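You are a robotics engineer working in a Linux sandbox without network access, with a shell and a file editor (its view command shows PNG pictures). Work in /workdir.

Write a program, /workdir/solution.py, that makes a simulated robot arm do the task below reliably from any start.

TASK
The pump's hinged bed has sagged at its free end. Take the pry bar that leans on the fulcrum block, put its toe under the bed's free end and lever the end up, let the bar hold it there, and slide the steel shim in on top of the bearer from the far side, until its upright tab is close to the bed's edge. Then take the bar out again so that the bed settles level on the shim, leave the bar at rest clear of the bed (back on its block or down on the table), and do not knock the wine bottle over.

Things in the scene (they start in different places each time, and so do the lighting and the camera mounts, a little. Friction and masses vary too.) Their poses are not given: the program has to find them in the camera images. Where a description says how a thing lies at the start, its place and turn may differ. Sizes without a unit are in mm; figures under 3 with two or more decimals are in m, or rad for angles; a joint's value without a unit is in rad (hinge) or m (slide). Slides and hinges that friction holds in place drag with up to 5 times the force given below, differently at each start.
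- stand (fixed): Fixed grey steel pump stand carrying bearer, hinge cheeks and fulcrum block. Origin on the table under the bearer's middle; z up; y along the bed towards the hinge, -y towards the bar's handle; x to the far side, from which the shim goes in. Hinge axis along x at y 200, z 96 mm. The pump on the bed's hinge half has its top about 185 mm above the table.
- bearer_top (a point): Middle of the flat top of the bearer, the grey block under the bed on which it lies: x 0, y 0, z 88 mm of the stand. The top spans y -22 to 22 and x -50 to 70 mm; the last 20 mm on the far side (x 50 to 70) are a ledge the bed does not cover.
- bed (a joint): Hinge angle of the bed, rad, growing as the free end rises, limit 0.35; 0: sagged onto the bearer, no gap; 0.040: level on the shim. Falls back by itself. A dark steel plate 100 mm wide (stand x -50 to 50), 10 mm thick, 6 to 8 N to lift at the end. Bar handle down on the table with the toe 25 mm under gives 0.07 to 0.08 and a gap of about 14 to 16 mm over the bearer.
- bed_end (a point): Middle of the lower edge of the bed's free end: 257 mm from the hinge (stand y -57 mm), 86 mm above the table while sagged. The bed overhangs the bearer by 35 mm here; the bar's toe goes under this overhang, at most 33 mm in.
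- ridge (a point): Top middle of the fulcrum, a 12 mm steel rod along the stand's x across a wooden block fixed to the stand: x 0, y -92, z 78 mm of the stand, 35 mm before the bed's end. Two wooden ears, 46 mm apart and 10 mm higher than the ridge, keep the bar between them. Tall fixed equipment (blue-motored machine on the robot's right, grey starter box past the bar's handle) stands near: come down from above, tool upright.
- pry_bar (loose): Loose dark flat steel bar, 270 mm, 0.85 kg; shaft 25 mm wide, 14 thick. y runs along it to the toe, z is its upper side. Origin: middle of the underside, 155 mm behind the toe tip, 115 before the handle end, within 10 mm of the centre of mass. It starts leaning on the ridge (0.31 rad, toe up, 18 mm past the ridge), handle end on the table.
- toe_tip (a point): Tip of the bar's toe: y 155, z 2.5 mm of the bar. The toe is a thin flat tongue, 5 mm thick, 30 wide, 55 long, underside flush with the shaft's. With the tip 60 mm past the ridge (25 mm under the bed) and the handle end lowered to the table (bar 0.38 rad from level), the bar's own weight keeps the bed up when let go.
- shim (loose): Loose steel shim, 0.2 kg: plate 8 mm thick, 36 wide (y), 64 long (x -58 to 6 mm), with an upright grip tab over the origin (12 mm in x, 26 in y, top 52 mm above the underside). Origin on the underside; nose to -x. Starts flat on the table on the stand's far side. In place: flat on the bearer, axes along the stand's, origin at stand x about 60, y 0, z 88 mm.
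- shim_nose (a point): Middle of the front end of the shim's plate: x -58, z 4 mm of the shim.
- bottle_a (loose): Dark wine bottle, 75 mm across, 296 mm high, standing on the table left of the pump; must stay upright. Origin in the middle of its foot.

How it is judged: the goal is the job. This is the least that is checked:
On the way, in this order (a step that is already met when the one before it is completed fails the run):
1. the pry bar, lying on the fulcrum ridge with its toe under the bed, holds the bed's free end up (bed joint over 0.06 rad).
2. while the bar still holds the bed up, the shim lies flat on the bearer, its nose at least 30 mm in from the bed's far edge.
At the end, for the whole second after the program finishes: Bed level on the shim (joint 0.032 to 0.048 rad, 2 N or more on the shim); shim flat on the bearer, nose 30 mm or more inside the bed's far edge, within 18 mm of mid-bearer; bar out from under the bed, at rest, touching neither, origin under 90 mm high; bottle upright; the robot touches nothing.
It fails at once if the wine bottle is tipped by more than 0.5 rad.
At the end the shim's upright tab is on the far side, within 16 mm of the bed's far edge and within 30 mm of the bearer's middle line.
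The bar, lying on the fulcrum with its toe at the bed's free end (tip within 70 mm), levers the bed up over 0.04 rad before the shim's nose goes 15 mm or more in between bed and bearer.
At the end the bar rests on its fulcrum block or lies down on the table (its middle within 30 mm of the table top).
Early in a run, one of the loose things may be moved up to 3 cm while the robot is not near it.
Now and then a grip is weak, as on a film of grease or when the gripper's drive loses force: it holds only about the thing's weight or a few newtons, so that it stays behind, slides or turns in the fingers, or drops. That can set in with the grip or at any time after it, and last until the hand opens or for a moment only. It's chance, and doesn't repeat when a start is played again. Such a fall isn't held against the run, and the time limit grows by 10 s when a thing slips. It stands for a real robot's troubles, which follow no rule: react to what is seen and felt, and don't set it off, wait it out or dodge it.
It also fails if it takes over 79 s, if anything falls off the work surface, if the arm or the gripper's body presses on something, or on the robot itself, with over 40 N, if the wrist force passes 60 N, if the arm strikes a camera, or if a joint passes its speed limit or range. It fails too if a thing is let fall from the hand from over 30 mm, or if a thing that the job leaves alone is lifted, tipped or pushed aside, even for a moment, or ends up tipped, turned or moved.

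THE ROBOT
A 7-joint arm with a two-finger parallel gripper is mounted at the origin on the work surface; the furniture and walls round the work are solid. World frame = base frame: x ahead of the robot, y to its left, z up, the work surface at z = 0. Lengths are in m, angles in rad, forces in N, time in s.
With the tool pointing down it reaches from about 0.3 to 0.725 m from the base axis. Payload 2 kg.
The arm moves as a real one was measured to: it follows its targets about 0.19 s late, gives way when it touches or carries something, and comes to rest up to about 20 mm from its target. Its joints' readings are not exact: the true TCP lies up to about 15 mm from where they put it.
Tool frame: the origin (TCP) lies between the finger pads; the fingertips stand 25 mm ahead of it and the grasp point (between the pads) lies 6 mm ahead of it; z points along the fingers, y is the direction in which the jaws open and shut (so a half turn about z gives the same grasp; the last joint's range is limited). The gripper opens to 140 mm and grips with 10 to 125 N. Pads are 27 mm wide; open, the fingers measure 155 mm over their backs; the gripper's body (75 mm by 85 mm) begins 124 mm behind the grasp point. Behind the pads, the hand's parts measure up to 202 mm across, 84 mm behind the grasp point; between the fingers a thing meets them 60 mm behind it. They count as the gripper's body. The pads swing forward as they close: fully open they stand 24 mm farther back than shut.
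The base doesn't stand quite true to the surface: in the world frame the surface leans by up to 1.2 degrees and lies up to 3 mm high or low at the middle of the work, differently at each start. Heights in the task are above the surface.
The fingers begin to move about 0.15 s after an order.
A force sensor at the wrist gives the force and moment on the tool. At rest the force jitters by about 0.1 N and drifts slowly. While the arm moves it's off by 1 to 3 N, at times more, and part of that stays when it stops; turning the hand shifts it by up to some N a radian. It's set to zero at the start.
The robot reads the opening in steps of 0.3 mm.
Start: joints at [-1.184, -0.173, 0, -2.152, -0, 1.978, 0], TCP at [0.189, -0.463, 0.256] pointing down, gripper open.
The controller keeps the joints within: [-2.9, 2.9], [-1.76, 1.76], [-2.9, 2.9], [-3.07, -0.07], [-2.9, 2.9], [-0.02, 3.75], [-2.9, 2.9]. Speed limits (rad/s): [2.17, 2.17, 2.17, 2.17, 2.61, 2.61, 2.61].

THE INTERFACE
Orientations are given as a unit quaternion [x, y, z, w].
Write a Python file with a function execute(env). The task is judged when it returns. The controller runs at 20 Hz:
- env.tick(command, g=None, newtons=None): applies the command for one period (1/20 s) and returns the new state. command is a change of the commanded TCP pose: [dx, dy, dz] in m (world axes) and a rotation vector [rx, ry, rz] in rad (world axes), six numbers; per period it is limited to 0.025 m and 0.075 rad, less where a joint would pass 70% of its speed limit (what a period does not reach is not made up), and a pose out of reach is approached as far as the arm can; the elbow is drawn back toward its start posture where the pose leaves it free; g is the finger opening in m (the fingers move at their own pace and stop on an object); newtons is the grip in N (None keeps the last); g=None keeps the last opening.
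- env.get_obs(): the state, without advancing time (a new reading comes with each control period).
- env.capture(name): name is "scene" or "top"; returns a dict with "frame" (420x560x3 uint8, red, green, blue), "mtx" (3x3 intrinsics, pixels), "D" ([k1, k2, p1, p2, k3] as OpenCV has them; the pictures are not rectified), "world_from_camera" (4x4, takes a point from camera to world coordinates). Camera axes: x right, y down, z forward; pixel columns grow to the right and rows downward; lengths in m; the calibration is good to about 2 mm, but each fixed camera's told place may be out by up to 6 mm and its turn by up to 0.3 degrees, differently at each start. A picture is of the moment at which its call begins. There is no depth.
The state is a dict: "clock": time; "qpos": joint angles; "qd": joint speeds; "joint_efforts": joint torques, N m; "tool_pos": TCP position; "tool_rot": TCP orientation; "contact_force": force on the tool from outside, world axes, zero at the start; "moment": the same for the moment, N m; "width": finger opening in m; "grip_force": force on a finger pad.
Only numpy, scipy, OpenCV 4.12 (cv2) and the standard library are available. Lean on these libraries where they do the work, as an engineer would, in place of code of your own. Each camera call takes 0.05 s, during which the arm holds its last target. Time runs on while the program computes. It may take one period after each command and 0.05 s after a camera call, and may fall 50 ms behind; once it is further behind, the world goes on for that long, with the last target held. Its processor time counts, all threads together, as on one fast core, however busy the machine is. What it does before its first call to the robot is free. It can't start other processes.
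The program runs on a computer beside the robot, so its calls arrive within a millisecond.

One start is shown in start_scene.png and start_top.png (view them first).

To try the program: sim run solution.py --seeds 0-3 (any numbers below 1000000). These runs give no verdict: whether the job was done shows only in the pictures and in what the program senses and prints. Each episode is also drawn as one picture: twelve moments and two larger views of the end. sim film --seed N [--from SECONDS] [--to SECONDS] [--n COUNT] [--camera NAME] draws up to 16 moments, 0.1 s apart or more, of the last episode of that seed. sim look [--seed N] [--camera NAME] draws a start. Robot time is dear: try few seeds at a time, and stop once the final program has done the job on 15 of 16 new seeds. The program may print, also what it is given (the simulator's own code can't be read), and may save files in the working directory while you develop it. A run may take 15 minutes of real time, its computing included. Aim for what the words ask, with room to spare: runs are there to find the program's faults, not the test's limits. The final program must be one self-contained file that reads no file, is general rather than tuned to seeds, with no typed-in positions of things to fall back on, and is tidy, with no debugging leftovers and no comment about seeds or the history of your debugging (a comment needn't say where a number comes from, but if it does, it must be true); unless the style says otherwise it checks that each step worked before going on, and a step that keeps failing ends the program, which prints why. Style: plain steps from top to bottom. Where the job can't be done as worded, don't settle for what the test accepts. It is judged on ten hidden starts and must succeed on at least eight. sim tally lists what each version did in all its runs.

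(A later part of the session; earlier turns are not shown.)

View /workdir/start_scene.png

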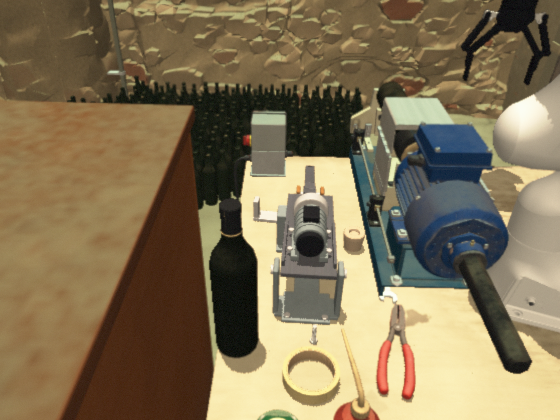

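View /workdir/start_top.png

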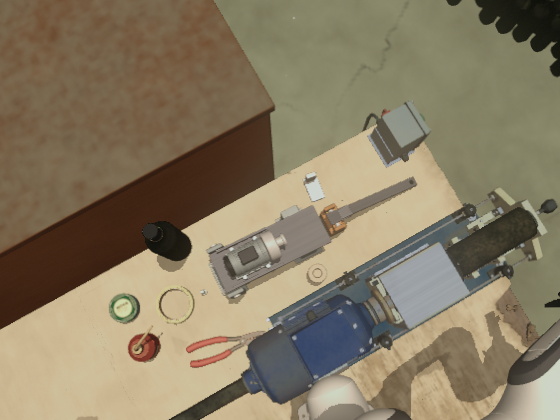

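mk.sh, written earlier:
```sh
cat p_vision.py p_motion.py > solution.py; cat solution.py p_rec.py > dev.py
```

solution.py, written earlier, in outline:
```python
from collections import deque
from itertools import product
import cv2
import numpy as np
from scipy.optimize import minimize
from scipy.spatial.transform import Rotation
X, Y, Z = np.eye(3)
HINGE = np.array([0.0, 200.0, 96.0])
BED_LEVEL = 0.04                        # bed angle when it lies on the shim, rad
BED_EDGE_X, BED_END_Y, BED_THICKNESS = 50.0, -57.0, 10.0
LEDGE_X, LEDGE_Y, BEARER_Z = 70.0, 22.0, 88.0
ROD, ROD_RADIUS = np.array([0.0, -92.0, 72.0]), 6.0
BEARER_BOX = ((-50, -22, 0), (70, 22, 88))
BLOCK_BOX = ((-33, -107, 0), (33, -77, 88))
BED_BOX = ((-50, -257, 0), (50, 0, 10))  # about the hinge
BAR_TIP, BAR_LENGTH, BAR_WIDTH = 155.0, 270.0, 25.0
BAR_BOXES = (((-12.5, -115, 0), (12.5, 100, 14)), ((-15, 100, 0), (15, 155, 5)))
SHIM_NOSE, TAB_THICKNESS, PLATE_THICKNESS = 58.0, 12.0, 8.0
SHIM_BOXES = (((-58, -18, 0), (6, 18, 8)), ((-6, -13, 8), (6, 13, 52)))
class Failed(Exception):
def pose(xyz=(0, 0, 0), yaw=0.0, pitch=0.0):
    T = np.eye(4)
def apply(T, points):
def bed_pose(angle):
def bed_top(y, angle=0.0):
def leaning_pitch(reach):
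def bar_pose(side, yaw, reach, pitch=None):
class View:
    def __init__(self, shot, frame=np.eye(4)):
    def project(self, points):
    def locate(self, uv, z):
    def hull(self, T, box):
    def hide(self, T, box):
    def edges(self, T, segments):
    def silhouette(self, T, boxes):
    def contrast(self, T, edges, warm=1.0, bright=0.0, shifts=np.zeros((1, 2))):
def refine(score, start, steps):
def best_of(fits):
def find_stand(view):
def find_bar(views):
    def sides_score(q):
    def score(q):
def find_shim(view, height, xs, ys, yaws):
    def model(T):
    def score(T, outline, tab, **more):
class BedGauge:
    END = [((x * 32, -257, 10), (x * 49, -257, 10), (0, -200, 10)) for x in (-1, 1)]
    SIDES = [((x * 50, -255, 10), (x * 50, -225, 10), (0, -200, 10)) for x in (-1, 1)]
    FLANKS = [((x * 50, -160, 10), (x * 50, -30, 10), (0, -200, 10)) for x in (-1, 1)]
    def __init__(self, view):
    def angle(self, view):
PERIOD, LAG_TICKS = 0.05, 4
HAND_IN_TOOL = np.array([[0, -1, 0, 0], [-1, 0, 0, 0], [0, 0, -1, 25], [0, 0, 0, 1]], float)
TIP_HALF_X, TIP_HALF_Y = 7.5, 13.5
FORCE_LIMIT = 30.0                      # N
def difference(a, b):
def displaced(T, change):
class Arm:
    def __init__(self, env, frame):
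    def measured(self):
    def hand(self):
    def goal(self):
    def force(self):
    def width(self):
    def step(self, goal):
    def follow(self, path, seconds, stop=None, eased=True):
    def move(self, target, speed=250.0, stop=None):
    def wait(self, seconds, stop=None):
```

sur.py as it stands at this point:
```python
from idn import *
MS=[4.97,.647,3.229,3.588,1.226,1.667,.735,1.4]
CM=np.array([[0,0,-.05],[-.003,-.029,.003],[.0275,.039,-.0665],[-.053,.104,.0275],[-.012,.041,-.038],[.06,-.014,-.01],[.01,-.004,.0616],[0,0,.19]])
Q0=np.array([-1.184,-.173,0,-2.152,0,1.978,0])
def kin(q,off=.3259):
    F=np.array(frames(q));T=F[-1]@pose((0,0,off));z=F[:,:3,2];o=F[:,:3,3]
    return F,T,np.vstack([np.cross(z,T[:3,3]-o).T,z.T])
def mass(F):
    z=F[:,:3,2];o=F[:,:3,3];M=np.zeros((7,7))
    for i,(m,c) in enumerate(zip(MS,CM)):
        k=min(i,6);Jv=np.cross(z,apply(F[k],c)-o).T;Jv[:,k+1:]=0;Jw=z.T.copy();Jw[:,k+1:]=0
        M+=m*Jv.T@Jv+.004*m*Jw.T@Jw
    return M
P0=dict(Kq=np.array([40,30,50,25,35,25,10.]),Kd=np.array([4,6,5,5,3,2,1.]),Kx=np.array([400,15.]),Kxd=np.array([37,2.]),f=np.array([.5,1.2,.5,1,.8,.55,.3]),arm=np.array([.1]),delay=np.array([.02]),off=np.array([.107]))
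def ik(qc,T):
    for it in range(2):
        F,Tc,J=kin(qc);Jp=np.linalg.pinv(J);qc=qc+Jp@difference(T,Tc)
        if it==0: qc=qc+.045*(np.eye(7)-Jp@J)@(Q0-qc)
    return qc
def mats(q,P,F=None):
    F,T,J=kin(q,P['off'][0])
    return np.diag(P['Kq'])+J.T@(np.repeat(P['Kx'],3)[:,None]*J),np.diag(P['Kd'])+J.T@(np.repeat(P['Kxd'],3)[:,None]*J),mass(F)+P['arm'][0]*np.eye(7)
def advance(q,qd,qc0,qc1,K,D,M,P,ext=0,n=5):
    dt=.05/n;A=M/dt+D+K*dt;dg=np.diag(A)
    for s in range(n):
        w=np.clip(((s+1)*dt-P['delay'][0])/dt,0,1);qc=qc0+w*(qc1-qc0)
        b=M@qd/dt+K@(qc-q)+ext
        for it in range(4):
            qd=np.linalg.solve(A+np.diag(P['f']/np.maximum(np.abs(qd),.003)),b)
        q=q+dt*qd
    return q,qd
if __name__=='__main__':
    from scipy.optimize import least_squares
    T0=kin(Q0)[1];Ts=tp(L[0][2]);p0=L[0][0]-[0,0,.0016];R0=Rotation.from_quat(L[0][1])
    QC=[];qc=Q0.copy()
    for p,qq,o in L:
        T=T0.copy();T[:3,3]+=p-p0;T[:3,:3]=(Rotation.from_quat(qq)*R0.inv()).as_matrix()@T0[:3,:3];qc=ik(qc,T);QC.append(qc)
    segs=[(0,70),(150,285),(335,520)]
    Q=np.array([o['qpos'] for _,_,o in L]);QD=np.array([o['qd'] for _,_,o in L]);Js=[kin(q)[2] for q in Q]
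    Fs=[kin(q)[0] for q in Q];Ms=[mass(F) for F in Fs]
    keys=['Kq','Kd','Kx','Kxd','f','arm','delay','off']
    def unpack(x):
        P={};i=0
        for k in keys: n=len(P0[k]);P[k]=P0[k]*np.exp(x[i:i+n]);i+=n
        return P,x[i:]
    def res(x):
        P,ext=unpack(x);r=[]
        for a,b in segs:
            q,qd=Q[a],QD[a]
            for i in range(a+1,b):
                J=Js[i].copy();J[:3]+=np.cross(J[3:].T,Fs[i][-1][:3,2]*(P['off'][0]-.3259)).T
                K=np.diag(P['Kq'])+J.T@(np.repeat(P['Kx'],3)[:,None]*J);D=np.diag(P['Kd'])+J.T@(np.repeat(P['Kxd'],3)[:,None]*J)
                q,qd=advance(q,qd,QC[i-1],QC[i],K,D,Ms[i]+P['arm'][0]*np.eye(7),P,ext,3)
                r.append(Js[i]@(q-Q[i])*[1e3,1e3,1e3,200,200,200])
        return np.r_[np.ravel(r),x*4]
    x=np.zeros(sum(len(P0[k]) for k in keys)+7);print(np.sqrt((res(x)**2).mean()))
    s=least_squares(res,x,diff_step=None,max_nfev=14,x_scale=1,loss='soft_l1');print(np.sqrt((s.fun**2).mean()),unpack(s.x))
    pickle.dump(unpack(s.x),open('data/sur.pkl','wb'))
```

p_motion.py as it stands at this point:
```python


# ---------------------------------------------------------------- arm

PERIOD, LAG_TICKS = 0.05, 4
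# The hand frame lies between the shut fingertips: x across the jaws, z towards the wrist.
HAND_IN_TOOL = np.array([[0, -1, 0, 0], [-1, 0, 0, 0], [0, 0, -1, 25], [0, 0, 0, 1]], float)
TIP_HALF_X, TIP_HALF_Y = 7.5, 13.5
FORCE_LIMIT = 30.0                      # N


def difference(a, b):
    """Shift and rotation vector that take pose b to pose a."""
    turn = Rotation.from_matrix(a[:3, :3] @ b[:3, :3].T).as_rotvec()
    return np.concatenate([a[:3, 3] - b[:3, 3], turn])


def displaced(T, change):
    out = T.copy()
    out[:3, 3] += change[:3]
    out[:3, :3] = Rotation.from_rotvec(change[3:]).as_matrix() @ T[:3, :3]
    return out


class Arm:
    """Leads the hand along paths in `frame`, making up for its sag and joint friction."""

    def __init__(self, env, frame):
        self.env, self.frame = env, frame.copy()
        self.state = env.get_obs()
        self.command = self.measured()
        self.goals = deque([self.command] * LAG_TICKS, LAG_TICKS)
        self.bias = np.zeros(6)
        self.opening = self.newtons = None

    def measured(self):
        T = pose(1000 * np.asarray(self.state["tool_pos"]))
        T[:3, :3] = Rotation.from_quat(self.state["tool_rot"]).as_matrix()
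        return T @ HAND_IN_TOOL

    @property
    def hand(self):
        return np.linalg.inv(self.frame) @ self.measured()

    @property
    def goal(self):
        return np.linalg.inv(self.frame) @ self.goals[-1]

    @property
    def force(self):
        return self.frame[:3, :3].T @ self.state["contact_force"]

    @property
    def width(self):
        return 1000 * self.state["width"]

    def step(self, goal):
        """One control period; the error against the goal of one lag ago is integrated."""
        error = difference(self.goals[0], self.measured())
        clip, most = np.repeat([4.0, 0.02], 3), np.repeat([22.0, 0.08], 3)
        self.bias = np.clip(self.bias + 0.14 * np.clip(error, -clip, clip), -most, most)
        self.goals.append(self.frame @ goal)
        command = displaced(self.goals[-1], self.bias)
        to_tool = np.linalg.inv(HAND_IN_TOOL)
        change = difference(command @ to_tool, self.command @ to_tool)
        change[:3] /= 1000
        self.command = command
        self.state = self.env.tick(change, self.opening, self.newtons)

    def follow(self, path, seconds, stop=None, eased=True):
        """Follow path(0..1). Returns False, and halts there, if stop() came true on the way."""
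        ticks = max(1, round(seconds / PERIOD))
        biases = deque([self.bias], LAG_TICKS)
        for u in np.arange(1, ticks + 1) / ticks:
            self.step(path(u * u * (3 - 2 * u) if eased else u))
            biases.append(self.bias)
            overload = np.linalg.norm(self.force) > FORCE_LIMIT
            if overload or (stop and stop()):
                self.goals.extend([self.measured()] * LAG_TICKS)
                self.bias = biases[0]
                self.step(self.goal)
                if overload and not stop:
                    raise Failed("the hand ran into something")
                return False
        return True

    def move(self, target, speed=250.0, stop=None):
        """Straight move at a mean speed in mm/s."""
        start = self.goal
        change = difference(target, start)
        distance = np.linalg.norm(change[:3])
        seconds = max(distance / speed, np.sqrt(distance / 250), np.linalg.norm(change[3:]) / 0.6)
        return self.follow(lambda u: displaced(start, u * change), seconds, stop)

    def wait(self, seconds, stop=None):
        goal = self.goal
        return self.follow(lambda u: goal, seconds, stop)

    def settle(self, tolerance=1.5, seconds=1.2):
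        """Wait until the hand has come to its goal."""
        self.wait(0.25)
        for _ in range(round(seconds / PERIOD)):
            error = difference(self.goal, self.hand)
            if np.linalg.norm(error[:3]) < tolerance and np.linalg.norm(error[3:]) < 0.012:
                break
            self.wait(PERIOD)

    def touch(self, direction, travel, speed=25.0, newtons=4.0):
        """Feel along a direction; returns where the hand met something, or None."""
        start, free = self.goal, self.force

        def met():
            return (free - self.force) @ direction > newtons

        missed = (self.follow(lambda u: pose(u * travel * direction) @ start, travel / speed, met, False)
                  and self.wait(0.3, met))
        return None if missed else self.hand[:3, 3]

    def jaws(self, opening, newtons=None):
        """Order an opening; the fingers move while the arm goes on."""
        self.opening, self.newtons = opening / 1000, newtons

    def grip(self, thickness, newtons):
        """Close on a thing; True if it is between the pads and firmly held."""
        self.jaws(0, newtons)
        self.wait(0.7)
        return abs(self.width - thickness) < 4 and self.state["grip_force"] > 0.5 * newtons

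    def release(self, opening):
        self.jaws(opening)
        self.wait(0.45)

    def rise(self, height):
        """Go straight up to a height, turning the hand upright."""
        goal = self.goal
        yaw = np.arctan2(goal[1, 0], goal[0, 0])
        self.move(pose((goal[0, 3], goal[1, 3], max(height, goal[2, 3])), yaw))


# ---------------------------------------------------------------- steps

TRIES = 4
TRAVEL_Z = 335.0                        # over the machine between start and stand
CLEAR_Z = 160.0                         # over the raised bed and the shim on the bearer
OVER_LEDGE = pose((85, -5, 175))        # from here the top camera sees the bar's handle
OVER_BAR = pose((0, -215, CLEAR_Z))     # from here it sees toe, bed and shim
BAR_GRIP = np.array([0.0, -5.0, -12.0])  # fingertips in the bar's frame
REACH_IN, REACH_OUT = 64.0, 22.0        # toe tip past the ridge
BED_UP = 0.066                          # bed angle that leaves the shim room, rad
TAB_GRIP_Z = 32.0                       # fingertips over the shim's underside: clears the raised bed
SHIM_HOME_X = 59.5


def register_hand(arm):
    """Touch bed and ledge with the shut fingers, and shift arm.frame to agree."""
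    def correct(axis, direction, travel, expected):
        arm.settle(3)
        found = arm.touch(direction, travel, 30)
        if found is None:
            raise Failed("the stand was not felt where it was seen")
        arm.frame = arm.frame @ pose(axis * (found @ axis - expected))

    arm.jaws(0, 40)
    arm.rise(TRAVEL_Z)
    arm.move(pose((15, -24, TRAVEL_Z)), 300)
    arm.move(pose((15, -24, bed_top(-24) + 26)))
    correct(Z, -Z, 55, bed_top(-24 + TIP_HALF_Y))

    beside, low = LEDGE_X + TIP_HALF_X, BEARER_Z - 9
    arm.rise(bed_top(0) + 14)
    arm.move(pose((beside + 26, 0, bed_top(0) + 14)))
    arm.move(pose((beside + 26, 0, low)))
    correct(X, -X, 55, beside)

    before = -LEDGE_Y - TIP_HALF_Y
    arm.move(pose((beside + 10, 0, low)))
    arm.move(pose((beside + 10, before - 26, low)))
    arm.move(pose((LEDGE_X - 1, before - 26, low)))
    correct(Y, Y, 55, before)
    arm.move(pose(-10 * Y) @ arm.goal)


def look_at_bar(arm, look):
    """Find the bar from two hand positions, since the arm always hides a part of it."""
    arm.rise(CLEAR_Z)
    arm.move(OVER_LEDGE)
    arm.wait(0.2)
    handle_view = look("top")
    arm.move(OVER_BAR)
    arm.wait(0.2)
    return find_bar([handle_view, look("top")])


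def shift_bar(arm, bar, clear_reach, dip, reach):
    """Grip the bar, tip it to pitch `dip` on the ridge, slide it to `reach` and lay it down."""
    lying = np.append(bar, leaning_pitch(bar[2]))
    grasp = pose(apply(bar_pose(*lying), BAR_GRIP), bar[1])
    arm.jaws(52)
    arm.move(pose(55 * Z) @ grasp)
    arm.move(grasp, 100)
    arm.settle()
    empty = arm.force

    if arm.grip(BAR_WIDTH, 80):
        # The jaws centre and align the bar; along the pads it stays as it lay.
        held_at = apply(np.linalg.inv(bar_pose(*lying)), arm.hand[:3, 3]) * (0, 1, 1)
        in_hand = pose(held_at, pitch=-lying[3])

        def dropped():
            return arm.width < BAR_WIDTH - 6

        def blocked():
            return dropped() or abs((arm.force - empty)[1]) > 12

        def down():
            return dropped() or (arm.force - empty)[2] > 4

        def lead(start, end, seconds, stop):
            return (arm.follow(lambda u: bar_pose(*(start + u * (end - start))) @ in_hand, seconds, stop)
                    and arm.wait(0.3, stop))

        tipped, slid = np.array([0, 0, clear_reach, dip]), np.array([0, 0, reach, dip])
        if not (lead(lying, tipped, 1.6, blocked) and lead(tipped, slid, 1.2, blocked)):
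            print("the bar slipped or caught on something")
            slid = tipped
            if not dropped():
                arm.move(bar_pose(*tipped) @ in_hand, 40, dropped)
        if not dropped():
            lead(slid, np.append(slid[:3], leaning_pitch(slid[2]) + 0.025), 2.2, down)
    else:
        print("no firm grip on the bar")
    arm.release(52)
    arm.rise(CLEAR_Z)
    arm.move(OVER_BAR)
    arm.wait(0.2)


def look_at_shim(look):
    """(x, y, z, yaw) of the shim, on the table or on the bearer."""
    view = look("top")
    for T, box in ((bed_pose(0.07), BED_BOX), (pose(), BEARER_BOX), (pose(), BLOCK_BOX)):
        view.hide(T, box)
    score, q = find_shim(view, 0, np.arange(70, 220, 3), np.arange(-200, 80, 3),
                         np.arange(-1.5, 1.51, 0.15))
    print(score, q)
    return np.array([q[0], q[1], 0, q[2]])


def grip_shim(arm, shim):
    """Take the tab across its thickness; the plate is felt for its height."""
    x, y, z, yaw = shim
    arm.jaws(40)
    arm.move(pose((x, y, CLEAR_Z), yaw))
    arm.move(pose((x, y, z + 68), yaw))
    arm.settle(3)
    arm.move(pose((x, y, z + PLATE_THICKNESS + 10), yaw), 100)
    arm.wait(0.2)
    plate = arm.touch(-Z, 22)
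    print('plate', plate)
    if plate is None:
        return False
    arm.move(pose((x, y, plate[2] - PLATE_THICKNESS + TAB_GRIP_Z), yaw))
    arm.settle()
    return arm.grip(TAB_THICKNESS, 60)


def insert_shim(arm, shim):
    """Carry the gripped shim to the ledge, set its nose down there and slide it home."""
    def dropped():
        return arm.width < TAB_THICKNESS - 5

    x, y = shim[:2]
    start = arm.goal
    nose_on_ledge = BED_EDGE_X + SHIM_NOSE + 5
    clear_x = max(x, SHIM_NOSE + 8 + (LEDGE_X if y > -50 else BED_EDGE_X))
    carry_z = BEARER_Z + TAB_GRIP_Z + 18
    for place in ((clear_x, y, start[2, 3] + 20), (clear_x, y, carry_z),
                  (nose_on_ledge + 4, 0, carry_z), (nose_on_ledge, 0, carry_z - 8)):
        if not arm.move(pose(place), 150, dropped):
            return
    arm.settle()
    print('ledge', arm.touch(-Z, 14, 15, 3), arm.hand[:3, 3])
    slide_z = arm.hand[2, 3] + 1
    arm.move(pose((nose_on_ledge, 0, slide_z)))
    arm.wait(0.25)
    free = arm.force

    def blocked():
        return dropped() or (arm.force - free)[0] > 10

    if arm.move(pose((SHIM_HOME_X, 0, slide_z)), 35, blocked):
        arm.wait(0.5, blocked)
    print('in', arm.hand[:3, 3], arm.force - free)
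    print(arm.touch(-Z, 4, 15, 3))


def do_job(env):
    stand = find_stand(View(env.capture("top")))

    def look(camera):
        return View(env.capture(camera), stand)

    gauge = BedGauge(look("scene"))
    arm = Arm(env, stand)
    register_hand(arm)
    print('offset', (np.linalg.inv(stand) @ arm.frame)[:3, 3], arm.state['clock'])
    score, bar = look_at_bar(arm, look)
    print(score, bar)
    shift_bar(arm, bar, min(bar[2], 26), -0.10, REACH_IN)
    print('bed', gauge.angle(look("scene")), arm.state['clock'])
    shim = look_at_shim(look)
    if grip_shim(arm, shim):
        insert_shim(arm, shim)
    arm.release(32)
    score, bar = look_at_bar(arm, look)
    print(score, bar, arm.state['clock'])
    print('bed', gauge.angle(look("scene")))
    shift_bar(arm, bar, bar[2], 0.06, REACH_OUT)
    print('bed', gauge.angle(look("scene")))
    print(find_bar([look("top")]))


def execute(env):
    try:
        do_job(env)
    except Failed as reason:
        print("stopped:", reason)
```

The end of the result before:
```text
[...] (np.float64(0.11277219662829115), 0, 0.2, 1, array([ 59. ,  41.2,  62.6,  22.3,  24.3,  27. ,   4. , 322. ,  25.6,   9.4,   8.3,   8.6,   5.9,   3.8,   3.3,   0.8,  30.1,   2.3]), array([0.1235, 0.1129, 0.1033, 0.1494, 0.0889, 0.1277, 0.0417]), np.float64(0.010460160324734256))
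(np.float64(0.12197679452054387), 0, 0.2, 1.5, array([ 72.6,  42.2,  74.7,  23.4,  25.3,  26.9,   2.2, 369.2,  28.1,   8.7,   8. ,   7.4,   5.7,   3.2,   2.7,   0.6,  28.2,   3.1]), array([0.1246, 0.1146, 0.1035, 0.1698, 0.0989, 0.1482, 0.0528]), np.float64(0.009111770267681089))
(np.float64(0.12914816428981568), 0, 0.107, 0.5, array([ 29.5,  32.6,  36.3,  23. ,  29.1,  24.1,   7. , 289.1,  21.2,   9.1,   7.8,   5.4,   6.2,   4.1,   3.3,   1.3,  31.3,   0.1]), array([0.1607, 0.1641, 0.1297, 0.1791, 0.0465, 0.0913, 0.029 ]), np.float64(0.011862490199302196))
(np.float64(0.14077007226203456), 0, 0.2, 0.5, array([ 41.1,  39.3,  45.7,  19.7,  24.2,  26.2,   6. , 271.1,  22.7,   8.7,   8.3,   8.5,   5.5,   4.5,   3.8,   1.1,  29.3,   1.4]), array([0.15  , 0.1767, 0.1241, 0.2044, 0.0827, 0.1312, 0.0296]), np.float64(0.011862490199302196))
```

```bash
cd /workdir; python3 - <<'E'
s=open('sur.py').read()
s=s.replace("qc=ik(qc,T);QC.append(qc)","qc=ik(ik(o['qpos'],T),T);QC.append(qc)").replace("if it==0: qc=qc+.045*(np.eye(7)-Jp@J)@(Q0-qc)","")
s=s.replace("w=np.clip(((s+1)*dt-P['delay'][0])/dt,0,1);qc=qc0+w*(qc1-qc0)","w=np.clip(((s+1)*dt-P['delay'][0])/.05+.5,-1,1);qc=qc0[1]+w*(qc1-qc0[1]) if w>0 else qc0[1]-w*(qc0[0]-qc0[1])")
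s=s.replace("QC[i-1],QC[i],K","(QC[max(i-2,0)],QC[i-1]),QC[i],K").replace("delay=np.array([.02])","delay=np.array([.06])").replace("x*4]","x*15]")
open('sur.py','w').write(s)
E
time OMP_NUM_THREADS=1 python3 sur.py
```

```text
3.397746812887994
0.9308275614980722 ({'Kq': array([25.8048, 30.2887, 49.0533, 24.1681, 34.0218, 23.5046,  9.6622]), 'Kd': array([4.3228, 7.4762, 5.0723, 6.0034, 2.8908, 2.3041, 1.1893]), 'Kx': array([378.2953,  12.5479]), 'Kxd': array([35.5166,  2.0482]), 'f': array([0.508 , 0.8558, 0.5739, 0.9335, 0.8559, 0.6425, 0.2022]), 'arm': array([0.086]), 'delay': array([0.0876]), 'off': array([0.1031])}, array([ 0.0213,  1.8613, -0.2806, -1.0116, -0.1453, -0.2563, -0.1408]))

real	0m28.628s
user	0m28.523s
sys	0m0.059s
```

```bash
cd /workdir; cat > tune.py <<'E'
from sur import *
import solution as so
PF,EXT=pickle.load(open('data/sur.pkl','rb'))
class Fake:
    def __init__(s,fs,q):
        s.P=dict(PF);s.P['f']=PF['f']*fs;s.q=q.copy();s.qd=np.zeros(7);s.T=kin(q)[1];s.h=[q.copy()]*2;s.load=np.zeros(3);s.t=0
    def get_obs(s):
        T=kin(s.q)[1];return dict(tool_pos=T[:3,3],tool_rot=Rotation.from_matrix(T[:3,:3]).as_quat(),contact_force=s.load,qpos=s.q,qd=s.qd,width=0,clock=s.t)
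    def tick(s,c,g,n):
        s.T=displaced(s.T,c);qc=ik(s.q,s.T);K,D,M=mats(s.q,s.P)
        s.q,s.qd=advance(s.q,s.qd,s.h,qc,K,D,M,s.P,EXT+kin(s.q)[2][:3].T@s.load,3);s.h=[s.h[1],qc];s.t+=.05
        return s.get_obs()
KQ=np.array([40,30,50,25,35,25,10.]);FR=np.array([.5,.9,.55,.95,.85,.65,.2])
class A(Arm):
    def step(self,goal):
        c=self.c
        error=difference(self.goals[0],self.measured());goal=self.frame@goal
        q=self.state['qpos'];J=kin(q,.351)[2];Jf=kin(q,.107)[2];U=np.repeat([1e3,1],3);J=J*U[:,None]
        K=np.diag(KQ)+Jf.T@(np.repeat([400,15],3)[:,None]*Jf)
        v=difference(goal,self.goals[-1])/.05
        want=np.linalg.pinv(J/U[:,None])@((v+c['lam']*error)/U)
        fr=J@np.linalg.solve(K,c['ff']*FR*np.tanh(want/c['v0']))
        clip,most=np.repeat([c['clip'],c['clip']/200],3),np.repeat([22.0,0.08],3)
        self.bias=np.clip(self.bias+c['ki']*np.clip(error,-clip,clip),-most,most)
        self.goals.append(goal)
        command=displaced(goal,self.bias+fr+c['kp']*error)
        to_tool=np.linalg.inv(HAND_IN_TOOL);change=difference(command@to_tool,self.command@to_tool);change[:3]/=1000;self.command=command
        self.state=self.env.tick(change,None,None)
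        self.E.append(difference(self.measured(),self.goals[0]))
def trial(c,fs):
    S=pose((440,70,0),.46);T=S@pose((15,-24,335))@np.linalg.inv(HAND_IN_TOOL);T[:3,3]/=1000
    q=np.array([.1,-.1,0,-2,0,1.9,1.2])
    for i in range(9):q=ik(q,T)
    env=Fake(fs,q);a=A(env,S);a.c=c;a.E=[];a.wait(1);st=[];tr=[]
    def arrive(p,sp=250):
        a.move(p,sp);a.wait(.5);st.append(np.linalg.norm(a.E[-1][:3]))
    def track(f):
        n=len(a.E);f();tr.append(np.linalg.norm(np.array(a.E[n:])[:,:3],axis=1).max())
    arrive(pose((15,-24,122)));a.move(pose((103,0,112)));arrive(pose((103,0,79)))
    a.move(OVER_BAR);a.move(pose((0,-220,78)));arrive(pose((0,-220,23)),100)
    l=np.array([0,0,22,.31]);ih=pose(BAR_GRIP,pitch=-.31)
    def lead(s,e,t,w0,w1):
        def p(u): env.load=np.array([0,0,-(w0+(w1-w0)*min(1,u*3))]);return bar_pose(*(s+u*(e-s)))@ih
        a.follow(p,t);a.wait(.3)
    t1,t2,t3=np.array([0,0,22,-.1]),np.array([0,0,62,-.1]),np.array([0,0,62,.39])
    track(lambda:lead(l,t1,1.6,0,6));track(lambda:lead(t1,t2,1.2,6,6));st.append(np.linalg.norm(a.E[-1][:3]));track(lambda:lead(t2,t3,2.2,6,3));env.load=np.zeros(3)
    a.move(OVER_BAR);a.move(pose((130,-80,160)));arrive(pose((130,-80,20)));arrive(pose((130,-80,32)));a.move(pose((130,-80,138)),150);arrive(pose((113,0,130)),150)
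    track(lambda:(a.move(pose((60,0,130)),35),a.wait(.5)));st.append(np.linalg.norm(a.E[-1][:3]));a.wait(1.5)
    return np.array(st),np.array(tr),np.abs(np.diff(np.array(a.E[-20:])[:,:3],axis=0)).max(),np.abs(np.array(a.E)[:,:3]).max()
def ev(c):
    r=[trial(c,fs) for fs in(.6,1,1.5)]
    return c,np.mean([x[0].mean() for x in r]),np.mean([x[1].mean() for x in r]),r
if __name__=='__main__':
    from multiprocessing import Pool
    np.set_printoptions(precision=1)
    rng=np.random.default_rng(0)
    C=[dict(lam=0,ff=0,v0=.01,clip=4,ki=.14,kp=0)]+[dict(lam=rng.choice([1,2,4,8]),ff=rng.choice([.6,.8,1]),v0=rng.choice([.01,.02,.04]),clip=rng.choice([2,4,8]),ki=rng.choice([.04,.07,.12]),kp=rng.choice([0,.3,.6,1])) for i in range(120)]
    R=Pool(4).map(ev,C)
    for c,s,t,r in [R[0]]+sorted(R,key=lambda r:r[1]+r[2]/2)[:8]:
        print({k:float(v) for k,v in c.items()},round(s,2),round(t,2))
        for x in r: print('   ',x[0],x[1],round(x[2],2),round(x[3],1))
E
time OMP_NUM_THREADS=1 python3 tune.py
```

```text
{'lam': 0.0, 'ff': 0.0, 'v0': 0.01, 'clip': 4.0, 'ki': 0.14, 'kp': 0.0} 6.21 9.35
    [8.5 8.2 5.3 2.8 7.3 4.  6.7 3.3] [11.3  4.2  8.6  5.8] 0.52 19.8
    [7.5 7.2 4.6 3.3 7.8 6.8 7.1 3.3] [13.   4.5 11.8  6.3] 0.5 22.6
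    [ 7.2  8.4  3.   5.  10.   8.6 10.1  3.2] [15.9  7.1 14.4  9.4] 0.11 25.4
{'lam': 4.0, 'ff': 1.0, 'v0': 0.02, 'clip': 4.0, 'ki': 0.12, 'kp': 0.3} 2.23 5.84
    [0.6 1.6 2.1 0.7 1.5 1.3 2.5 1.2] [10.9  1.4  5.4  3. ] 0.05 13.8
    [2.1 2.8 3.2 0.7 2.  1.6 3.9 1.3] [10.8  2.5  5.7  3.8] 0.04 15.2
    [5.4 4.  3.8 0.8 2.6 1.9 4.4 1.4] [10.6  3.7  8.5  3.7] 0.03 16.1
{'lam': 8.0, 'ff': 1.0, 'v0': 0.01, 'clip': 4.0, 'ki': 0.07, 'kp': 0.3} 2.09 6.48
    [1.  0.9 2.2 0.5 2.1 2.6 3.1 0.7] [11.9  3.8  5.2  3.3] 0.02 12.7
    [2.9 2.2 2.6 0.4 1.2 1.7 2.4 0.6] [12.   4.3  5.6  2.6] 0.01 13.9
    [5.9 2.9 3.4 1.  2.2 3.2 3.6 0.9] [12.2  5.1  8.7  3.2] 0.02 16.7
{'lam': 8.0, 'ff': 1.0, 'v0': 0.01, 'clip': 4.0, 'ki': 0.07, 'kp': 0.3} 2.09 6.48
    [1.  0.9 2.2 0.5 2.1 2.6 3.1 0.7] [11.9  3.8  5.2  3.3] 0.02 12.7
    [2.9 2.2 2.6 0.4 1.2 1.7 2.4 0.6] [12.   4.3  5.6  2.6] 0.01 13.9
    [5.9 2.9 3.4 1.  2.2 3.2 3.6 0.9] [12.2  5.1  8.7  3.2] 0.02 16.7
{'lam': 8.0, 'ff': 1.0, 'v0': 0.01, 'clip': 8.0, 'ki': 0.12, 'kp': 0.3} 2.43 5.84
    [0.6 2.5 2.7 1.  1.2 2.4 4.  0.6] [10.9  2.   5.2  4.8] 0.04 13.2
    [2.1 3.6 3.2 0.1 2.7 1.6 3.7 0.5] [10.6  1.3  5.2  4.6] 0.01 14.3
    [5.7 4.5 4.9 0.2 3.  2.1 4.7 0.7] [10.5  2.4  8.4  4.2] 0.01 15.3
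{'lam': 4.0, 'ff': 1.0, 'v0': 0.01, 'clip': 4.0, 'ki': 0.07, 'kp': 0.3} 2.17 6.56
    [1.  1.5 1.5 0.6 2.2 2.1 2.8 0.7] [11.9  3.8  5.5  3.4] 0.01 12.8
    [2.8 3.1 2.6 0.8 1.6 1.9 2.6 1. ] [11.8  4.6  5.7  2.7] 0.03 14.1
    [5.8 2.7 3.4 1.2 2.3 3.2 3.7 1.2] [12.1  5.3  8.6  3.2] 0.03 16.9
{'lam': 4.0, 'ff': 1.0, 'v0': 0.01, 'clip': 4.0, 'ki': 0.07, 'kp': 0.3} 2.17 6.56
    [1.  1.5 1.5 0.6 2.2 2.1 2.8 0.7] [11.9  3.8  5.5  3.4] 0.01 12.8
    [2.8 3.1 2.6 0.8 1.6 1.9 2.6 1. ] [11.8  4.6  5.7  2.7] 0.03 14.1
    [5.8 2.7 3.4 1.2 2.3 3.2 3.7 1.2] [12.1  5.3  8.6  3.2] 0.03 16.9
{'lam': 2.0, 'ff': 1.0, 'v0': 0.04, 'clip': 4.0, 'ki': 0.12, 'kp': 0.6} 2.59 5.91
    [1.1 1.8 1.6 1.2 5.1 2.2 4.3 1. ] [9.2 2.3 4.5 4.1] 0.04 13.1
    [1.4 2.2 2.9 1.3 3.2 1.7 4.9 1. ] [9.5 3.1 6.3 4.6] 0.03 14.2
    [4.5 2.8 4.  1.7 2.8 2.7 5.8 1.1] [9.7 3.6 8.5 5.6] 0.04 15.1
{'lam': 2.0, 'ff': 1.0, 'v0': 0.01, 'clip': 2.0, 'ki': 0.12, 'kp': 0.6} 2.39 6.34
    [1.6 1.2 0.6 0.7 5.7 3.1 4.7 1. ] [10.2  4.4  4.8  4.4] 0.03 12.7
    [0.1 2.  1.7 0.9 4.5 2.7 4.5 1.3] [10.5  5.1  4.7  4.3] 0.04 13.8
    [2.8 2.  2.2 1.3 4.4 2.7 4.2 1.3] [10.6  5.3  7.7  4. ] 0.03 16.3

real	1m29.363s
user	5m31.812s
sys	0m0.185s
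```

```bash
cd /workdir; python3 - <<'E'
s=open('tune.py').read()
s=s.replace("        clip,most=np.repeat([c['clip']","        D=np.diag([4,6,5,5,3,2,1.])+Jf.T@(np.repeat([37,2],3)[:,None]*Jf);vq=np.linalg.pinv(J)@v\n        fr=fr+c['vf']*(J@np.linalg.solve(K,D@vq)-c['lag']*v)\n        clip,most=np.repeat([c['clip']")
s=s.replace("C=[dict(lam=0,ff=0,v0=.01,clip=4,ki=.14,kp=0)]","C=[dict(lam=4,ff=1,v0=.015,clip=4,ki=.1,kp=0.3,vf=0,lag=0)]")
s=s.replace("dict(lam=rng.choice([1,2,4,8]),ff=rng.choice([.6,.8,1]),v0=rng.choice([.01,.02,.04]),clip=rng.choice([2,4,8]),ki=rng.choice([.04,.07,.12]),kp=rng.choice([0,.3,.6,1]))","dict(lam=rng.choice([3,6]),ff=rng.choice([.9,1,1.15]),v0=rng.choice([.01,.02]),clip=rng.choice([3,5]),ki=rng.choice([.07,.1,.14]),kp=rng.choice([.2,.4,.7]),vf=rng.choice([.8,1,1.2]),lag=rng.choice([.09,.11,.13,.15]))")
open('tune.py','w').write(s)
E
time OMP_NUM_THREADS=1 python3 tune.py
```

```text
{'lam': 4.0, 'ff': 1.0, 'v0': 0.015, 'clip': 4.0, 'ki': 0.1, 'kp': 0.3, 'vf': 0.0, 'lag': 0.0} 2.15 6.06
    [0.8 1.5 1.9 0.5 1.6 1.6 2.5 1.1] [11.3  2.   5.6  3.2] 0.03 13.4
    [2.3 2.8 2.9 0.6 1.7 1.6 3.4 1.3] [11.2  3.1  5.5  3.5] 0.04 14.7
    [5.5 3.5 3.6 0.6 2.4 2.4 4.1 1.3] [11.2  4.   8.7  3.5] 0.03 15.8
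{'lam': 6.0, 'ff': 1.0, 'v0': 0.02, 'clip': 5.0, 'ki': 0.14, 'kp': 0.2, 'vf': 1.2, 'lag': 0.09} 1.49 4.82
    [2.6 1.2 0.8 0.8 2.2 0.7 1.6 0.2] [9.5 1.2 5.5 3.2] 0.01 11.2
    [1.3 1.2 1.3 0.8 2.7 1.  0.3 0.2] [9.4 1.4 5.1 2.1] 0.02 11.1
    [3.6 2.5 3.3 0.8 3.1 1.1 1.8 0.4] [8.8 2.7 7.6 1.5] 0.03 11.8
{'lam': 6.0, 'ff': 1.0, 'v0': 0.01, 'clip': 5.0, 'ki': 0.14, 'kp': 0.2, 'vf': 1.0, 'lag': 0.09} 1.57 4.9
    [1.8 1.4 0.7 0.4 1.4 1.3 2.1 0.4] [10.   1.1  5.4  3.9] 0.01 11.3
    [1.7 1.7 1.6 0.4 2.8 1.1 0.7 0.2] [9.7 1.  4.9 2.4] 0.01 11.1
    [4.4 2.9 3.5 0.4 3.  1.4 2.2 0.3] [9.  2.7 7.4 1.3] 0.02 12.5
{'lam': 3.0, 'ff': 1.15, 'v0': 0.01, 'clip': 5.0, 'ki': 0.1, 'kp': 0.2, 'vf': 1.0, 'lag': 0.09} 1.43 5.22
    [1.5 0.9 1.1 0.5 1.7 1.5 1.6 0.6] [10.2  1.8  6.2  2.7] 0.01 10.8
    [1.2 1.5 1.3 0.5 1.3 1.1 1.2 0.7] [10.3  1.8  5.8  2.1] 0.02 10.2
    [3.9 2.5 2.7 0.5 2.8 1.3 2.1 0.6] [10.1  3.3  6.7  1.5] 0.03 11.5
{'lam': 6.0, 'ff': 1.15, 'v0': 0.01, 'clip': 3.0, 'ki': 0.14, 'kp': 0.4, 'vf': 1.0, 'lag': 0.09} 1.82 5.13
    [1.8 2.6 1.3 0.6 3.6 2.8 4.9 0.8] [9.1 2.  5.5 5.1] 0.3 10.7
    [1.6 0.7 1.4 0.4 3.2 1.9 2.7 0.2] [9.5 1.5 4.8 3.4] 0.01 10.3
    [1.9 1.3 3.  0.4 2.4 2.  2.  0.2] [9.1 3.2 6.  2.4] 0.01 11.9
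{'lam': 6.0, 'ff': 0.9, 'v0': 0.01, 'clip': 5.0, 'ki': 0.14, 'kp': 0.2, 'vf': 0.8, 'lag': 0.09} 1.89 5.0
    [2.  1.  0.6 0.3 1.2 1.1 1.5 0.3] [10.3  0.8  5.3  3.4] 0.01 11.7
    [2.7 2.7 2.4 0.3 3.  1.4 1.8 0.3] [9.7 1.2 5.1 2.5] 0.01 11.4
    [5.3 4.1 4.  0.3 3.4 1.6 3.3 0.4] [9.  2.6 8.  2.1] 0.02 13.4
{'lam': 6.0, 'ff': 1.15, 'v0': 0.02, 'clip': 3.0, 'ki': 0.1, 'kp': 0.4, 'vf': 1.2, 'lag': 0.09} 1.68 5.45
    [2.5 1.1 1.5 0.9 4.  2.6 3.4 0.3] [9.4 2.8 5.8 3.6] 0.01 10.3
    [1.1 1.2 1.  1.  3.1 1.6 2.2 0.1] [9.5 3.5 5.2 2.6] 0.01 10.0
    [2.1 1.2 2.4 1.  2.9 1.5 1.3 0.3] [9.5 4.7 6.3 2.3] 0.02 11.7
{'lam': 3.0, 'ff': 1.15, 'v0': 0.02, 'clip': 5.0, 'ki': 0.14, 'kp': 0.4, 'vf': 0.8, 'lag': 0.09} 1.97 4.97
    [3.5 1.2 0.8 1.  4.7 1.4 3.5 0.7] [9.  1.2 5.1 4.1] 0.03 11.5
    [1.3 1.9 1.9 0.9 3.3 1.6 2.7 0.8] [9.1 1.7 4.6 3.3] 0.03 11.3
    [1.8 2.6 3.4 1.  3.  1.4 2.4 0.7] [9.1 3.1 6.8 2.6] 0.02 12.0
{'lam': 6.0, 'ff': 1.15, 'v0': 0.01, 'clip': 3.0, 'ki': 0.1, 'kp': 0.2, 'vf': 0.8, 'lag': 0.09} 1.53 5.85
    [0.7 1.7 1.1 0.6 1.5 2.4 2.9 1. ] [10.9  3.   5.9  3.2] 0.46 10.9
    [2.  1.1 1.5 0.4 0.7 1.3 1.1 0.4] [11.   4.1  5.9  1.8] 0.01 10.3
    [4.6 2.  2.9 0.3 2.  1.7 2.5 0.3] [10.7  4.9  7.   1.9] 0.01 13.1

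real	1m27.745s
user	5m26.723s
sys	0m0.199s
```

```bash
cd /workdir; python3 - <<'E'
s=open('p_motion.py').read()
a=s.index('def difference');
s=s[:a].rstrip('\n')+'''
# The arm's links (a and d in m, alpha in quarter turns), its servo's stiffness and damping
# (per joint, and at the flange per axis; SI units) and its joints' friction (N m).
LINKS = ((0, 0.333, 0), (0, 0, -1), (0, 0.316, 1), (0.0825, 0, 1),
         (-0.0825, 0.384, -1), (0, 0, 1), (0.088, 0.107, 1))
STIFFNESS = np.diag([40, 30, 50, 25, 35, 25, 10]), np.diag([400, 400, 400, 15, 15, 15])
DAMPING = np.diag([4, 6, 5, 5, 3, 2, 1]), np.diag([37, 37, 37, 2, 2, 2])
FRICTION = np.array([0.55, 0.95, 0.6, 1.0, 0.9, 0.7, 0.2])
TO_SI = np.repeat([0.001, 1.0], 3)


'''+s[a:]
s=s.replace('''class Arm:''','''def drag_offset(joints, hand, velocity, error):
    """How far the command must lead the hand to overcome joint friction and uneven damping."""
    T, frames = np.eye(4), []
    for (a, d, alpha), angle in zip(LINKS, joints):
        T = T @ pose((a, 0, 0), pitch=alpha * np.pi / 2) @ pose((0, 0, d), angle)
        frames.append(T)
    axes, origins = np.array(frames)[:, :3, 2], np.array(frames)[:, :3, 3]
    at_hand, at_flange = (np.hstack([np.cross(axes, point - origins), axes]).T
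                          for point in (hand[:3, 3] / 1000, origins[-1]))
    stiffness, damping = (own + at_flange.T @ flange @ at_flange for own, flange in (STIFFNESS, DAMPING))
    to_joints = np.linalg.pinv(at_hand) * TO_SI
    torque = (FRICTION * np.tanh(to_joints @ (velocity + 5 * error) / 0.015)
              + damping @ to_joints @ velocity)
    return at_hand @ np.linalg.solve(stiffness, torque) / TO_SI - 0.085 * velocity


class Arm:''')
a=s.index('    def step(');b=s.index('    def follow(')
s=s[:a]+'''    def step(self, goal):
        """One control period; the hand is compared with its goal of one lag ago."""
        goal, hand = self.frame @ goal, self.measured()
        error = difference(self.goals[0], hand)
        velocity = difference(goal, self.goals[-1]) / PERIOD
        self.goals.append(goal)
        clip, most = np.repeat([5.0, 0.025], 3), np.repeat([22.0, 0.08], 3)
        self.bias = np.clip(self.bias + 0.12 * np.clip(error, -clip, clip), -most, most)
        lead = self.bias + 0.25 * error + drag_offset(self.state["qpos"], hand, velocity, error)
        change = difference(displaced(goal, lead) @ np.linalg.inv(HAND_IN_TOOL), self.command)
        change /= max(1, np.linalg.norm(change[:3]) / 24.5, np.linalg.norm(change[3:]) / 0.07)
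        self.command = displaced(self.command, change)
        self.state = self.env.tick(change * TO_SI, self.opening, self.newtons)

'''+s[b:]
s=s.replace('''        self.command = self.measured()
        self.goals = deque([self.command] * LAG_TICKS, LAG_TICKS)''','''        self.command = self.measured() @ np.linalg.inv(HAND_IN_TOOL)
        self.goals = deque([self.measured()] * LAG_TICKS, LAG_TICKS)''')
s=s.replace("abs(self.width - thickness) < 4 and","-5 < self.width - thickness < 3 and")
a=s.index('# ---------------------------------------------------------------- steps')
s=s[:a]+'''# ---------------------------------------------------------------- steps

TRIES = 4
TRAVEL_Z = 335.0                        # over the machine between start and stand
CLEAR_Z = 160.0                         # over the raised bed and the shim on the bearer
OVER_LEDGE = pose((85, -5, 175))        # from here the top camera sees the bar's handle
OVER_BAR = pose((0, -215, CLEAR_Z))     # from here it sees toe, bed and shim
BAR_GRIP = np.array([0.0, -5.0, -12.0])  # fingertips in the bar's frame
REACH_IN, REACH_OUT = 63.5, 23.0        # toe tip past the ridge
BED_UP = 0.066                          # bed angle that leaves the shim room, rad
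TAB_GRIP_Z = 33.0                       # fingertips over the shim's underside: clears the raised bed
SHIM_HOME_X = 59.0


def register_hand(arm):
    """Touch bed and ledge with the shut fingers, and shift arm.frame to agree."""
    def correct(axis, direction, expected):
        arm.settle(3)
        found = arm.touch(direction, 55, 30)
        if found is None:
            raise Failed("the stand was not felt where it was seen")
        arm.frame = arm.frame @ pose(axis * (found @ axis - expected))

    arm.jaws(0, 40)
    arm.rise(TRAVEL_Z)
    arm.move(pose((15, -24, TRAVEL_Z)), 290)
    arm.move(pose((15, -24, bed_top(-24) + 26)))
    correct(Z, -Z, bed_top(-24 + TIP_HALF_Y))

    beside, low = LEDGE_X + TIP_HALF_X, BEARER_Z - 9
    arm.rise(bed_top(0) + 14)
    arm.move(pose((beside + 26, 0, bed_top(0) + 14)))
    arm.move(pose((beside + 26, 0, low)))
    correct(X, -X, beside)

    before = -LEDGE_Y - TIP_HALF_Y
    arm.move(pose((beside + 10, 0, low)))
    arm.move(pose((beside + 10, before - 26, low)))
    arm.move(pose((LEDGE_X - 1, before - 26, low)))
    correct(Y, Y, before)
    arm.move(pose(-10 * Y) @ arm.goal)


def look_at_bar(arm, look):
    """Find the bar from two hand positions, since the arm always hides a part of it."""
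    arm.rise(CLEAR_Z)
    arm.move(OVER_LEDGE)
    arm.wait(0.15)
    handle_view = look("top")
    arm.move(OVER_BAR)
    arm.wait(0.15)
    score, bar = find_bar([handle_view, look("top")])
    print('bar', round(score, 2), bar, arm.state['clock'])
    return bar


def shift_bar(arm, bar, clear_reach, dip, reach):
    """Grip the bar, tip it to pitch `dip` on the ridge, slide it to `reach` and lay it down."""
    lying = np.append(bar, leaning_pitch(bar[2]))
    grasp = pose(apply(bar_pose(*lying), BAR_GRIP), bar[1])
    arm.jaws(52)
    arm.move(pose(55 * Z) @ grasp)
    arm.move(grasp, 100)
    arm.settle()
    empty = arm.force

    if arm.grip(BAR_WIDTH, 50):
        # The jaws centre and align the bar; along the pads it stays as it lay.
        held_at = apply(np.linalg.inv(bar_pose(*lying)), arm.hand[:3, 3]) * (0, 1, 1)
        in_hand = pose(held_at, pitch=-lying[3])

        def dropped():
            return arm.width < BAR_WIDTH - 8

        def blocked():
            return dropped() or abs((arm.force - empty)[1]) > 12

        def down():
            return dropped() or (arm.force - empty)[2] > 8

        def lead(start, end, seconds, stop):
            return (arm.follow(lambda u: bar_pose(*(start + u * (end - start))) @ in_hand, seconds, stop)
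                    and arm.wait(0.25, stop))

        tipped, slid = np.array([0, 0, clear_reach, dip]), np.array([0, 0, reach, dip])
        if not (lead(lying, tipped, 1.5, blocked) and lead(tipped, slid, 1.1, blocked)):
            print("the bar slipped or caught on something")
            slid = tipped
            if not dropped():
                arm.move(bar_pose(*tipped) @ in_hand, 40, dropped)
        if not dropped():
            lead(slid, np.append(slid[:3], leaning_pitch(slid[2]) + 0.015), 2.0, down)
    else:
        print("no firm grip on the bar")
    arm.release(52)
    arm.rise(CLEAR_Z)
    arm.move(OVER_BAR)
    arm.wait(0.15)


def look_at_shim(look):
    """(x, y, z, yaw) of the shim, on the table or on the bearer."""
    view = look("top")
    view.hide(bed_pose(0.06), BED_BOX)
    on_bearer = find_shim(view, BEARER_Z, np.arange(54, 90, 2), np.arange(-24, 25, 2),
                          np.arange(-0.3, 0.31, 0.1))
    view.hide(pose(), BEARER_BOX)
    view.hide(pose(), BLOCK_BOX)
    on_table = find_shim(view, 0, np.arange(70, 220, 3), np.arange(-200, 80, 3),
                         np.arange(-1.5, 1.51, 0.15))
    print('shim', on_table, on_bearer)
    if on_table[0] > 0.6:
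        return np.insert(on_table[1], 2, 0)
    return np.insert(on_bearer[1], 2, BEARER_Z)


def grip_shim(arm, shim):
    """Take the tab across its thickness. On the table the plate is first felt for its height."""
    x, y, z, yaw = shim
    arm.jaws(40)
    arm.move(pose((x, y, CLEAR_Z), yaw))
    if z < BEARER_Z:
        arm.move(pose((x, y, z + 68), yaw))
        arm.move(pose((x, y, z + PLATE_THICKNESS + 9), yaw), 100)
        arm.wait(0.2)
        plate = arm.touch(-Z, 20)
        print('plate', plate)
        if plate is None:
            return False
        z = plate[2] - PLATE_THICKNESS
    arm.move(pose((x, y, z + TAB_GRIP_Z), yaw))
    arm.settle()
    return arm.grip(TAB_THICKNESS, 50)


def insert_shim(arm, shim):
    """Carry the gripped shim to the ledge, set its nose down there and slide it home."""
    def dropped():
        return arm.width < TAB_THICKNESS - 6

    x, y, z, _ = shim
    picked = arm.goal
    nose_on_ledge = BED_EDGE_X + SHIM_NOSE + 5
    route = []
    if z < BEARER_Z:
        clear_x = max(x, SHIM_NOSE + 8 + (LEDGE_X if y > -50 else BED_EDGE_X))
        carry_z = BEARER_Z + TAB_GRIP_Z + 16
        route = [pose((clear_x, y, picked[2, 3] + 15)), pose((clear_x, y, carry_z)),
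                 pose((nose_on_ledge + 3, 0, carry_z)), pose((nose_on_ledge, 0, carry_z - 9))]
        if not all(arm.move(place, 150, dropped) for place in route):
            print("the shim slipped out")
            return
        arm.settle(2)
        print('ledge', arm.touch(-Z, 11, 15, 3), arm.hand[:3, 3])
    slide_z = max(arm.hand[2, 3] + 1, BEARER_Z + TAB_GRIP_Z - 2)
    arm.move(pose((arm.goal[0, 3], 0, slide_z)))
    free = arm.force

    def blocked():
        return dropped() or (arm.force - free)[0] > 10

    if arm.move(pose((SHIM_HOME_X, 0, slide_z)), 35, blocked):
        arm.wait(0.5, blocked)
    print('in', arm.hand[:3, 3], arm.force - free)
    if route and not dropped() and arm.hand[0, 3] > LEDGE_X + 5:
        print("the shim did not go in; setting it down again")
        if all(arm.move(place, 150, dropped) for place in route[::-1]):
            arm.touch(-Z, 20)


def shim_is_home(shim):
    x, y, z, yaw = shim
    return z == BEARER_Z and x < BED_EDGE_X + 14.5 and abs(y) < 12


def do_job(env):
    # 1. Find the stand, and register the hand to it.
    stand = find_stand(View(env.capture("top")))

    def look(camera):
        return View(env.capture(camera), stand)

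    gauge = BedGauge(look("scene"))

    def bed_angle():
        a = gauge.angle(look("scene"))
        print('bed', round(a, 3), arm.state['clock'])
        return a

    arm = Arm(env, stand)
    register_hand(arm)
    print('offset', (np.linalg.inv(stand) @ arm.frame)[:3, 3], arm.state['clock'])

    # 2. Lever the bed up and leave the bar holding it.
    for _ in range(TRIES):
        bar = look_at_bar(arm, look)
        toe_is_under = bar[2] > 36 and bed_angle() > 0.015
        shift_bar(arm, bar, bar[2] if toe_is_under else min(bar[2], 26), -0.10, REACH_IN)
        if bed_angle() > BED_UP:
            break
    else:
        raise Failed("the bar does not hold the bed up")

    # 3. Slide the shim in.
    shim = look_at_shim(look)
    for _ in range(TRIES):
        if grip_shim(arm, shim):
            insert_shim(arm, shim)
        else:
            print("no firm grip on the shim")
        arm.release(38)
        bar = look_at_bar(arm, look)
        shim = look_at_shim(look)
        if shim_is_home(shim):
            break
    else:
        raise Failed("the shim does not go home")

    # 4. Let the bed down and draw the bar back onto its block.
    for _ in range(TRIES):
        shift_bar(arm, bar, bar[2], 0.06, REACH_OUT)
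        score, bar = find_bar([look("top")])
        print('final bar', score, bar)
        if bed_angle() < 0.052 and bar[2] < 30:
            break
        bar = look_at_bar(arm, look)
    else:
        raise Failed("the bar does not come out")
    look_at_shim(look)


def execute(env):
    try:
        do_job(env)
    except Failed as reason:
        print("stopped:", reason)
'''
open('p_motion.py','w').write(s)
E
sh mk.sh; sim run dev.py --seeds 1-4
```

```text
seed 1: ran (47.26 s, 1.71 s of it while the program computed)
  peaks (forces smoothed over 0.04 s; joint_speed as a share of its limit): {'wrist_N': 11.1, 'joint_speed': 0.38}
  printed:
    offset [  6.141 -15.723   5.546] 10.2167
    bar 1.69 [-2.111 -0.009 22.992] 12.5167
    bed 0.068 21.9833
    shim (np.float64(0.8776597380638123), array([ 128.535, -130.946,    0.021])) (np.float64(0.2203589379787445), array([57.273, -3.614,  0.057]))
    plate [ 129.495 -131.996    4.999]
    ledge [113.53    0.003 118.237] [113.53    0.003 118.237]
    in [ 58.63   -0.043 119.721] [-0.151 -0.377 -2.66 ]
    bar 1.3 [ 0.276  0.008 66.083] 34.85
    shim (np.float64(0.42159712314605713), array([  97.12 , -165.015,    1.577])) (np.float64(0.4071515202522278), array([59.161, -2.765, -0.059]))
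    final bar 0.4173933267593384 [ 4.142 -0.01  19.446]
    bed 0.038 45.3667
    shim (np.float64(0.4246295690536499), array([  94.408, -161.164,    1.57 ])) (np.float64(0.4022591710090637), array([59.095, -2.479,  0.053]))
    key d64fa8
seed 2: ran (46.94 s, 1.89 s of it while the program computed)
  peaks (forces smoothed over 0.04 s; joint_speed as a share of its limit): {'wrist_N': 10.56, 'joint_speed': 0.37}
  printed:
    offset [ 2.496 -8.58   3.536] 10.5417
    bar 1.87 [ 3.183 -0.016 16.986] 12.8417
    bed 0.084 22.7583
    shim (np.float64(0.9382196068763733), array([122.645, -85.936,  -0.201])) (np.float64(0.227773055434227), array([55.412, -4.458,  0.022]))
    plate [124.103 -86.967   7.349]
    ledge [112.871   0.201 119.588] [112.871   0.201 119.588]
    in [ 58.452   0.112 120.892] [ 1.23  -0.143 -3.806]
    bar 1.47 [ 2.172 -0.001 67.643] 35.2667
    shim (np.float64(0.40357959270477295), array([128.702,  -1.138,  -1.264])) (np.float64(0.42047789692878723), array([58.631, -1.938, -0.013]))
    final bar 0.3858797550201416 [ 3.511 -0.035 20.381]
    bed 0.04 45.0583
    shim (np.float64(0.40187105536460876), array([126.296,  -0.767,  -1.307])) (np.float64(0.41711580753326416), array([58.677, -2.292, -0.013]))
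    key 97ddf8
seed 3: ran (46.93 s, 1.83 s of it while the program computed)
  peaks (forces smoothed over 0.04 s; joint_speed as a share of its limit): {'wrist_N': 11.03, 'joint_speed': 0.37}
  printed:
    offset [ 8.791 -6.319  1.231] 10.3167
    bar 2.04 [-0.782 -0.006 20.104] 12.6167
    bed 0.072 22.4917
    shim (np.float64(0.9713084697723389), array([ 138.132, -128.913,    0.015])) (np.float64(0.17451104521751404), array([56.787, -2.142, -0.005]))
    plate [ 139.754 -129.687   10.868]
    ledge [113.394  -0.453 119.983] [113.394  -0.453 119.983]
    in [ 58.58    0.006 121.411] [ 0.553 -0.082 -4.891]
    bar 1.41 [ 2.726  0.003 61.339] 35.2167
    shim (np.float64(0.40352851152420044), array([154.134,  -5.741,  -1.449])) (np.float64(0.4014010429382324), array([58.461, -1.518, -0.046]))
    final bar 0.4923461079597473 [ 4.95   0.033 20.069]
    bed 0.042 45.025
    shim (np.float64(0.39900267124176025), array([154.62 ,  -6.512,  -1.436])) (np.float64(0.4000350832939148), array([58.542, -1.538, -0.05 ]))
    key ff53bc
seed 4: ran (47.62 s, 2.32 s of it while the program computed)
  peaks (forces smoothed over 0.04 s; joint_speed as a share of its limit): {'wrist_N': 11.03, 'joint_speed': 0.38}
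  printed:
    offset [ 11.528 -12.799   8.247] 10.525
    bar 1.56 [ 2.008 -0.013 21.006] 12.825
    bed 0.084 22.2917
    shim (np.float64(1.017441987991333), array([139.807, -94.426,   0.001])) (np.float64(0.24838975071907043), array([56.845, -3.445, -0.039]))
    plate [140.824 -95.529   5.974]
    ledge [113.367   0.073 118.251] [113.367   0.073 118.251]
    in [ 58.565  -0.033 119.71 ] [ 0.004 -0.14  -3.096]
    bar 1.14 [ 0.804  0.002 65.022] 35.2167
    shim (np.float64(0.4105629026889801), array([188.383,  -1.5  ,   1.566])) (np.float64(0.4586951434612274), array([58.883, -1.038, -0.044]))
    final bar 0.5469998121261597 [ 3.158 -0.033 19.612]
    bed 0.044 45.7667
    shim (np.float64(0.4114346206188202), array([190.316,  -1.812,   1.497])) (np.float64(0.459177702665329), array([58.964, -0.909, -0.053]))
    key 25d383
seed 1 drawn, picture: /workdir/pics/film_34_1.png
seed 2 drawn, picture: /workdir/pics/film_34_2.png
seed 3 drawn, picture: /workdir/pics/film_34_3.png
seed 4 drawn, picture: /workdir/pics/film_34_4.png
4 run
```

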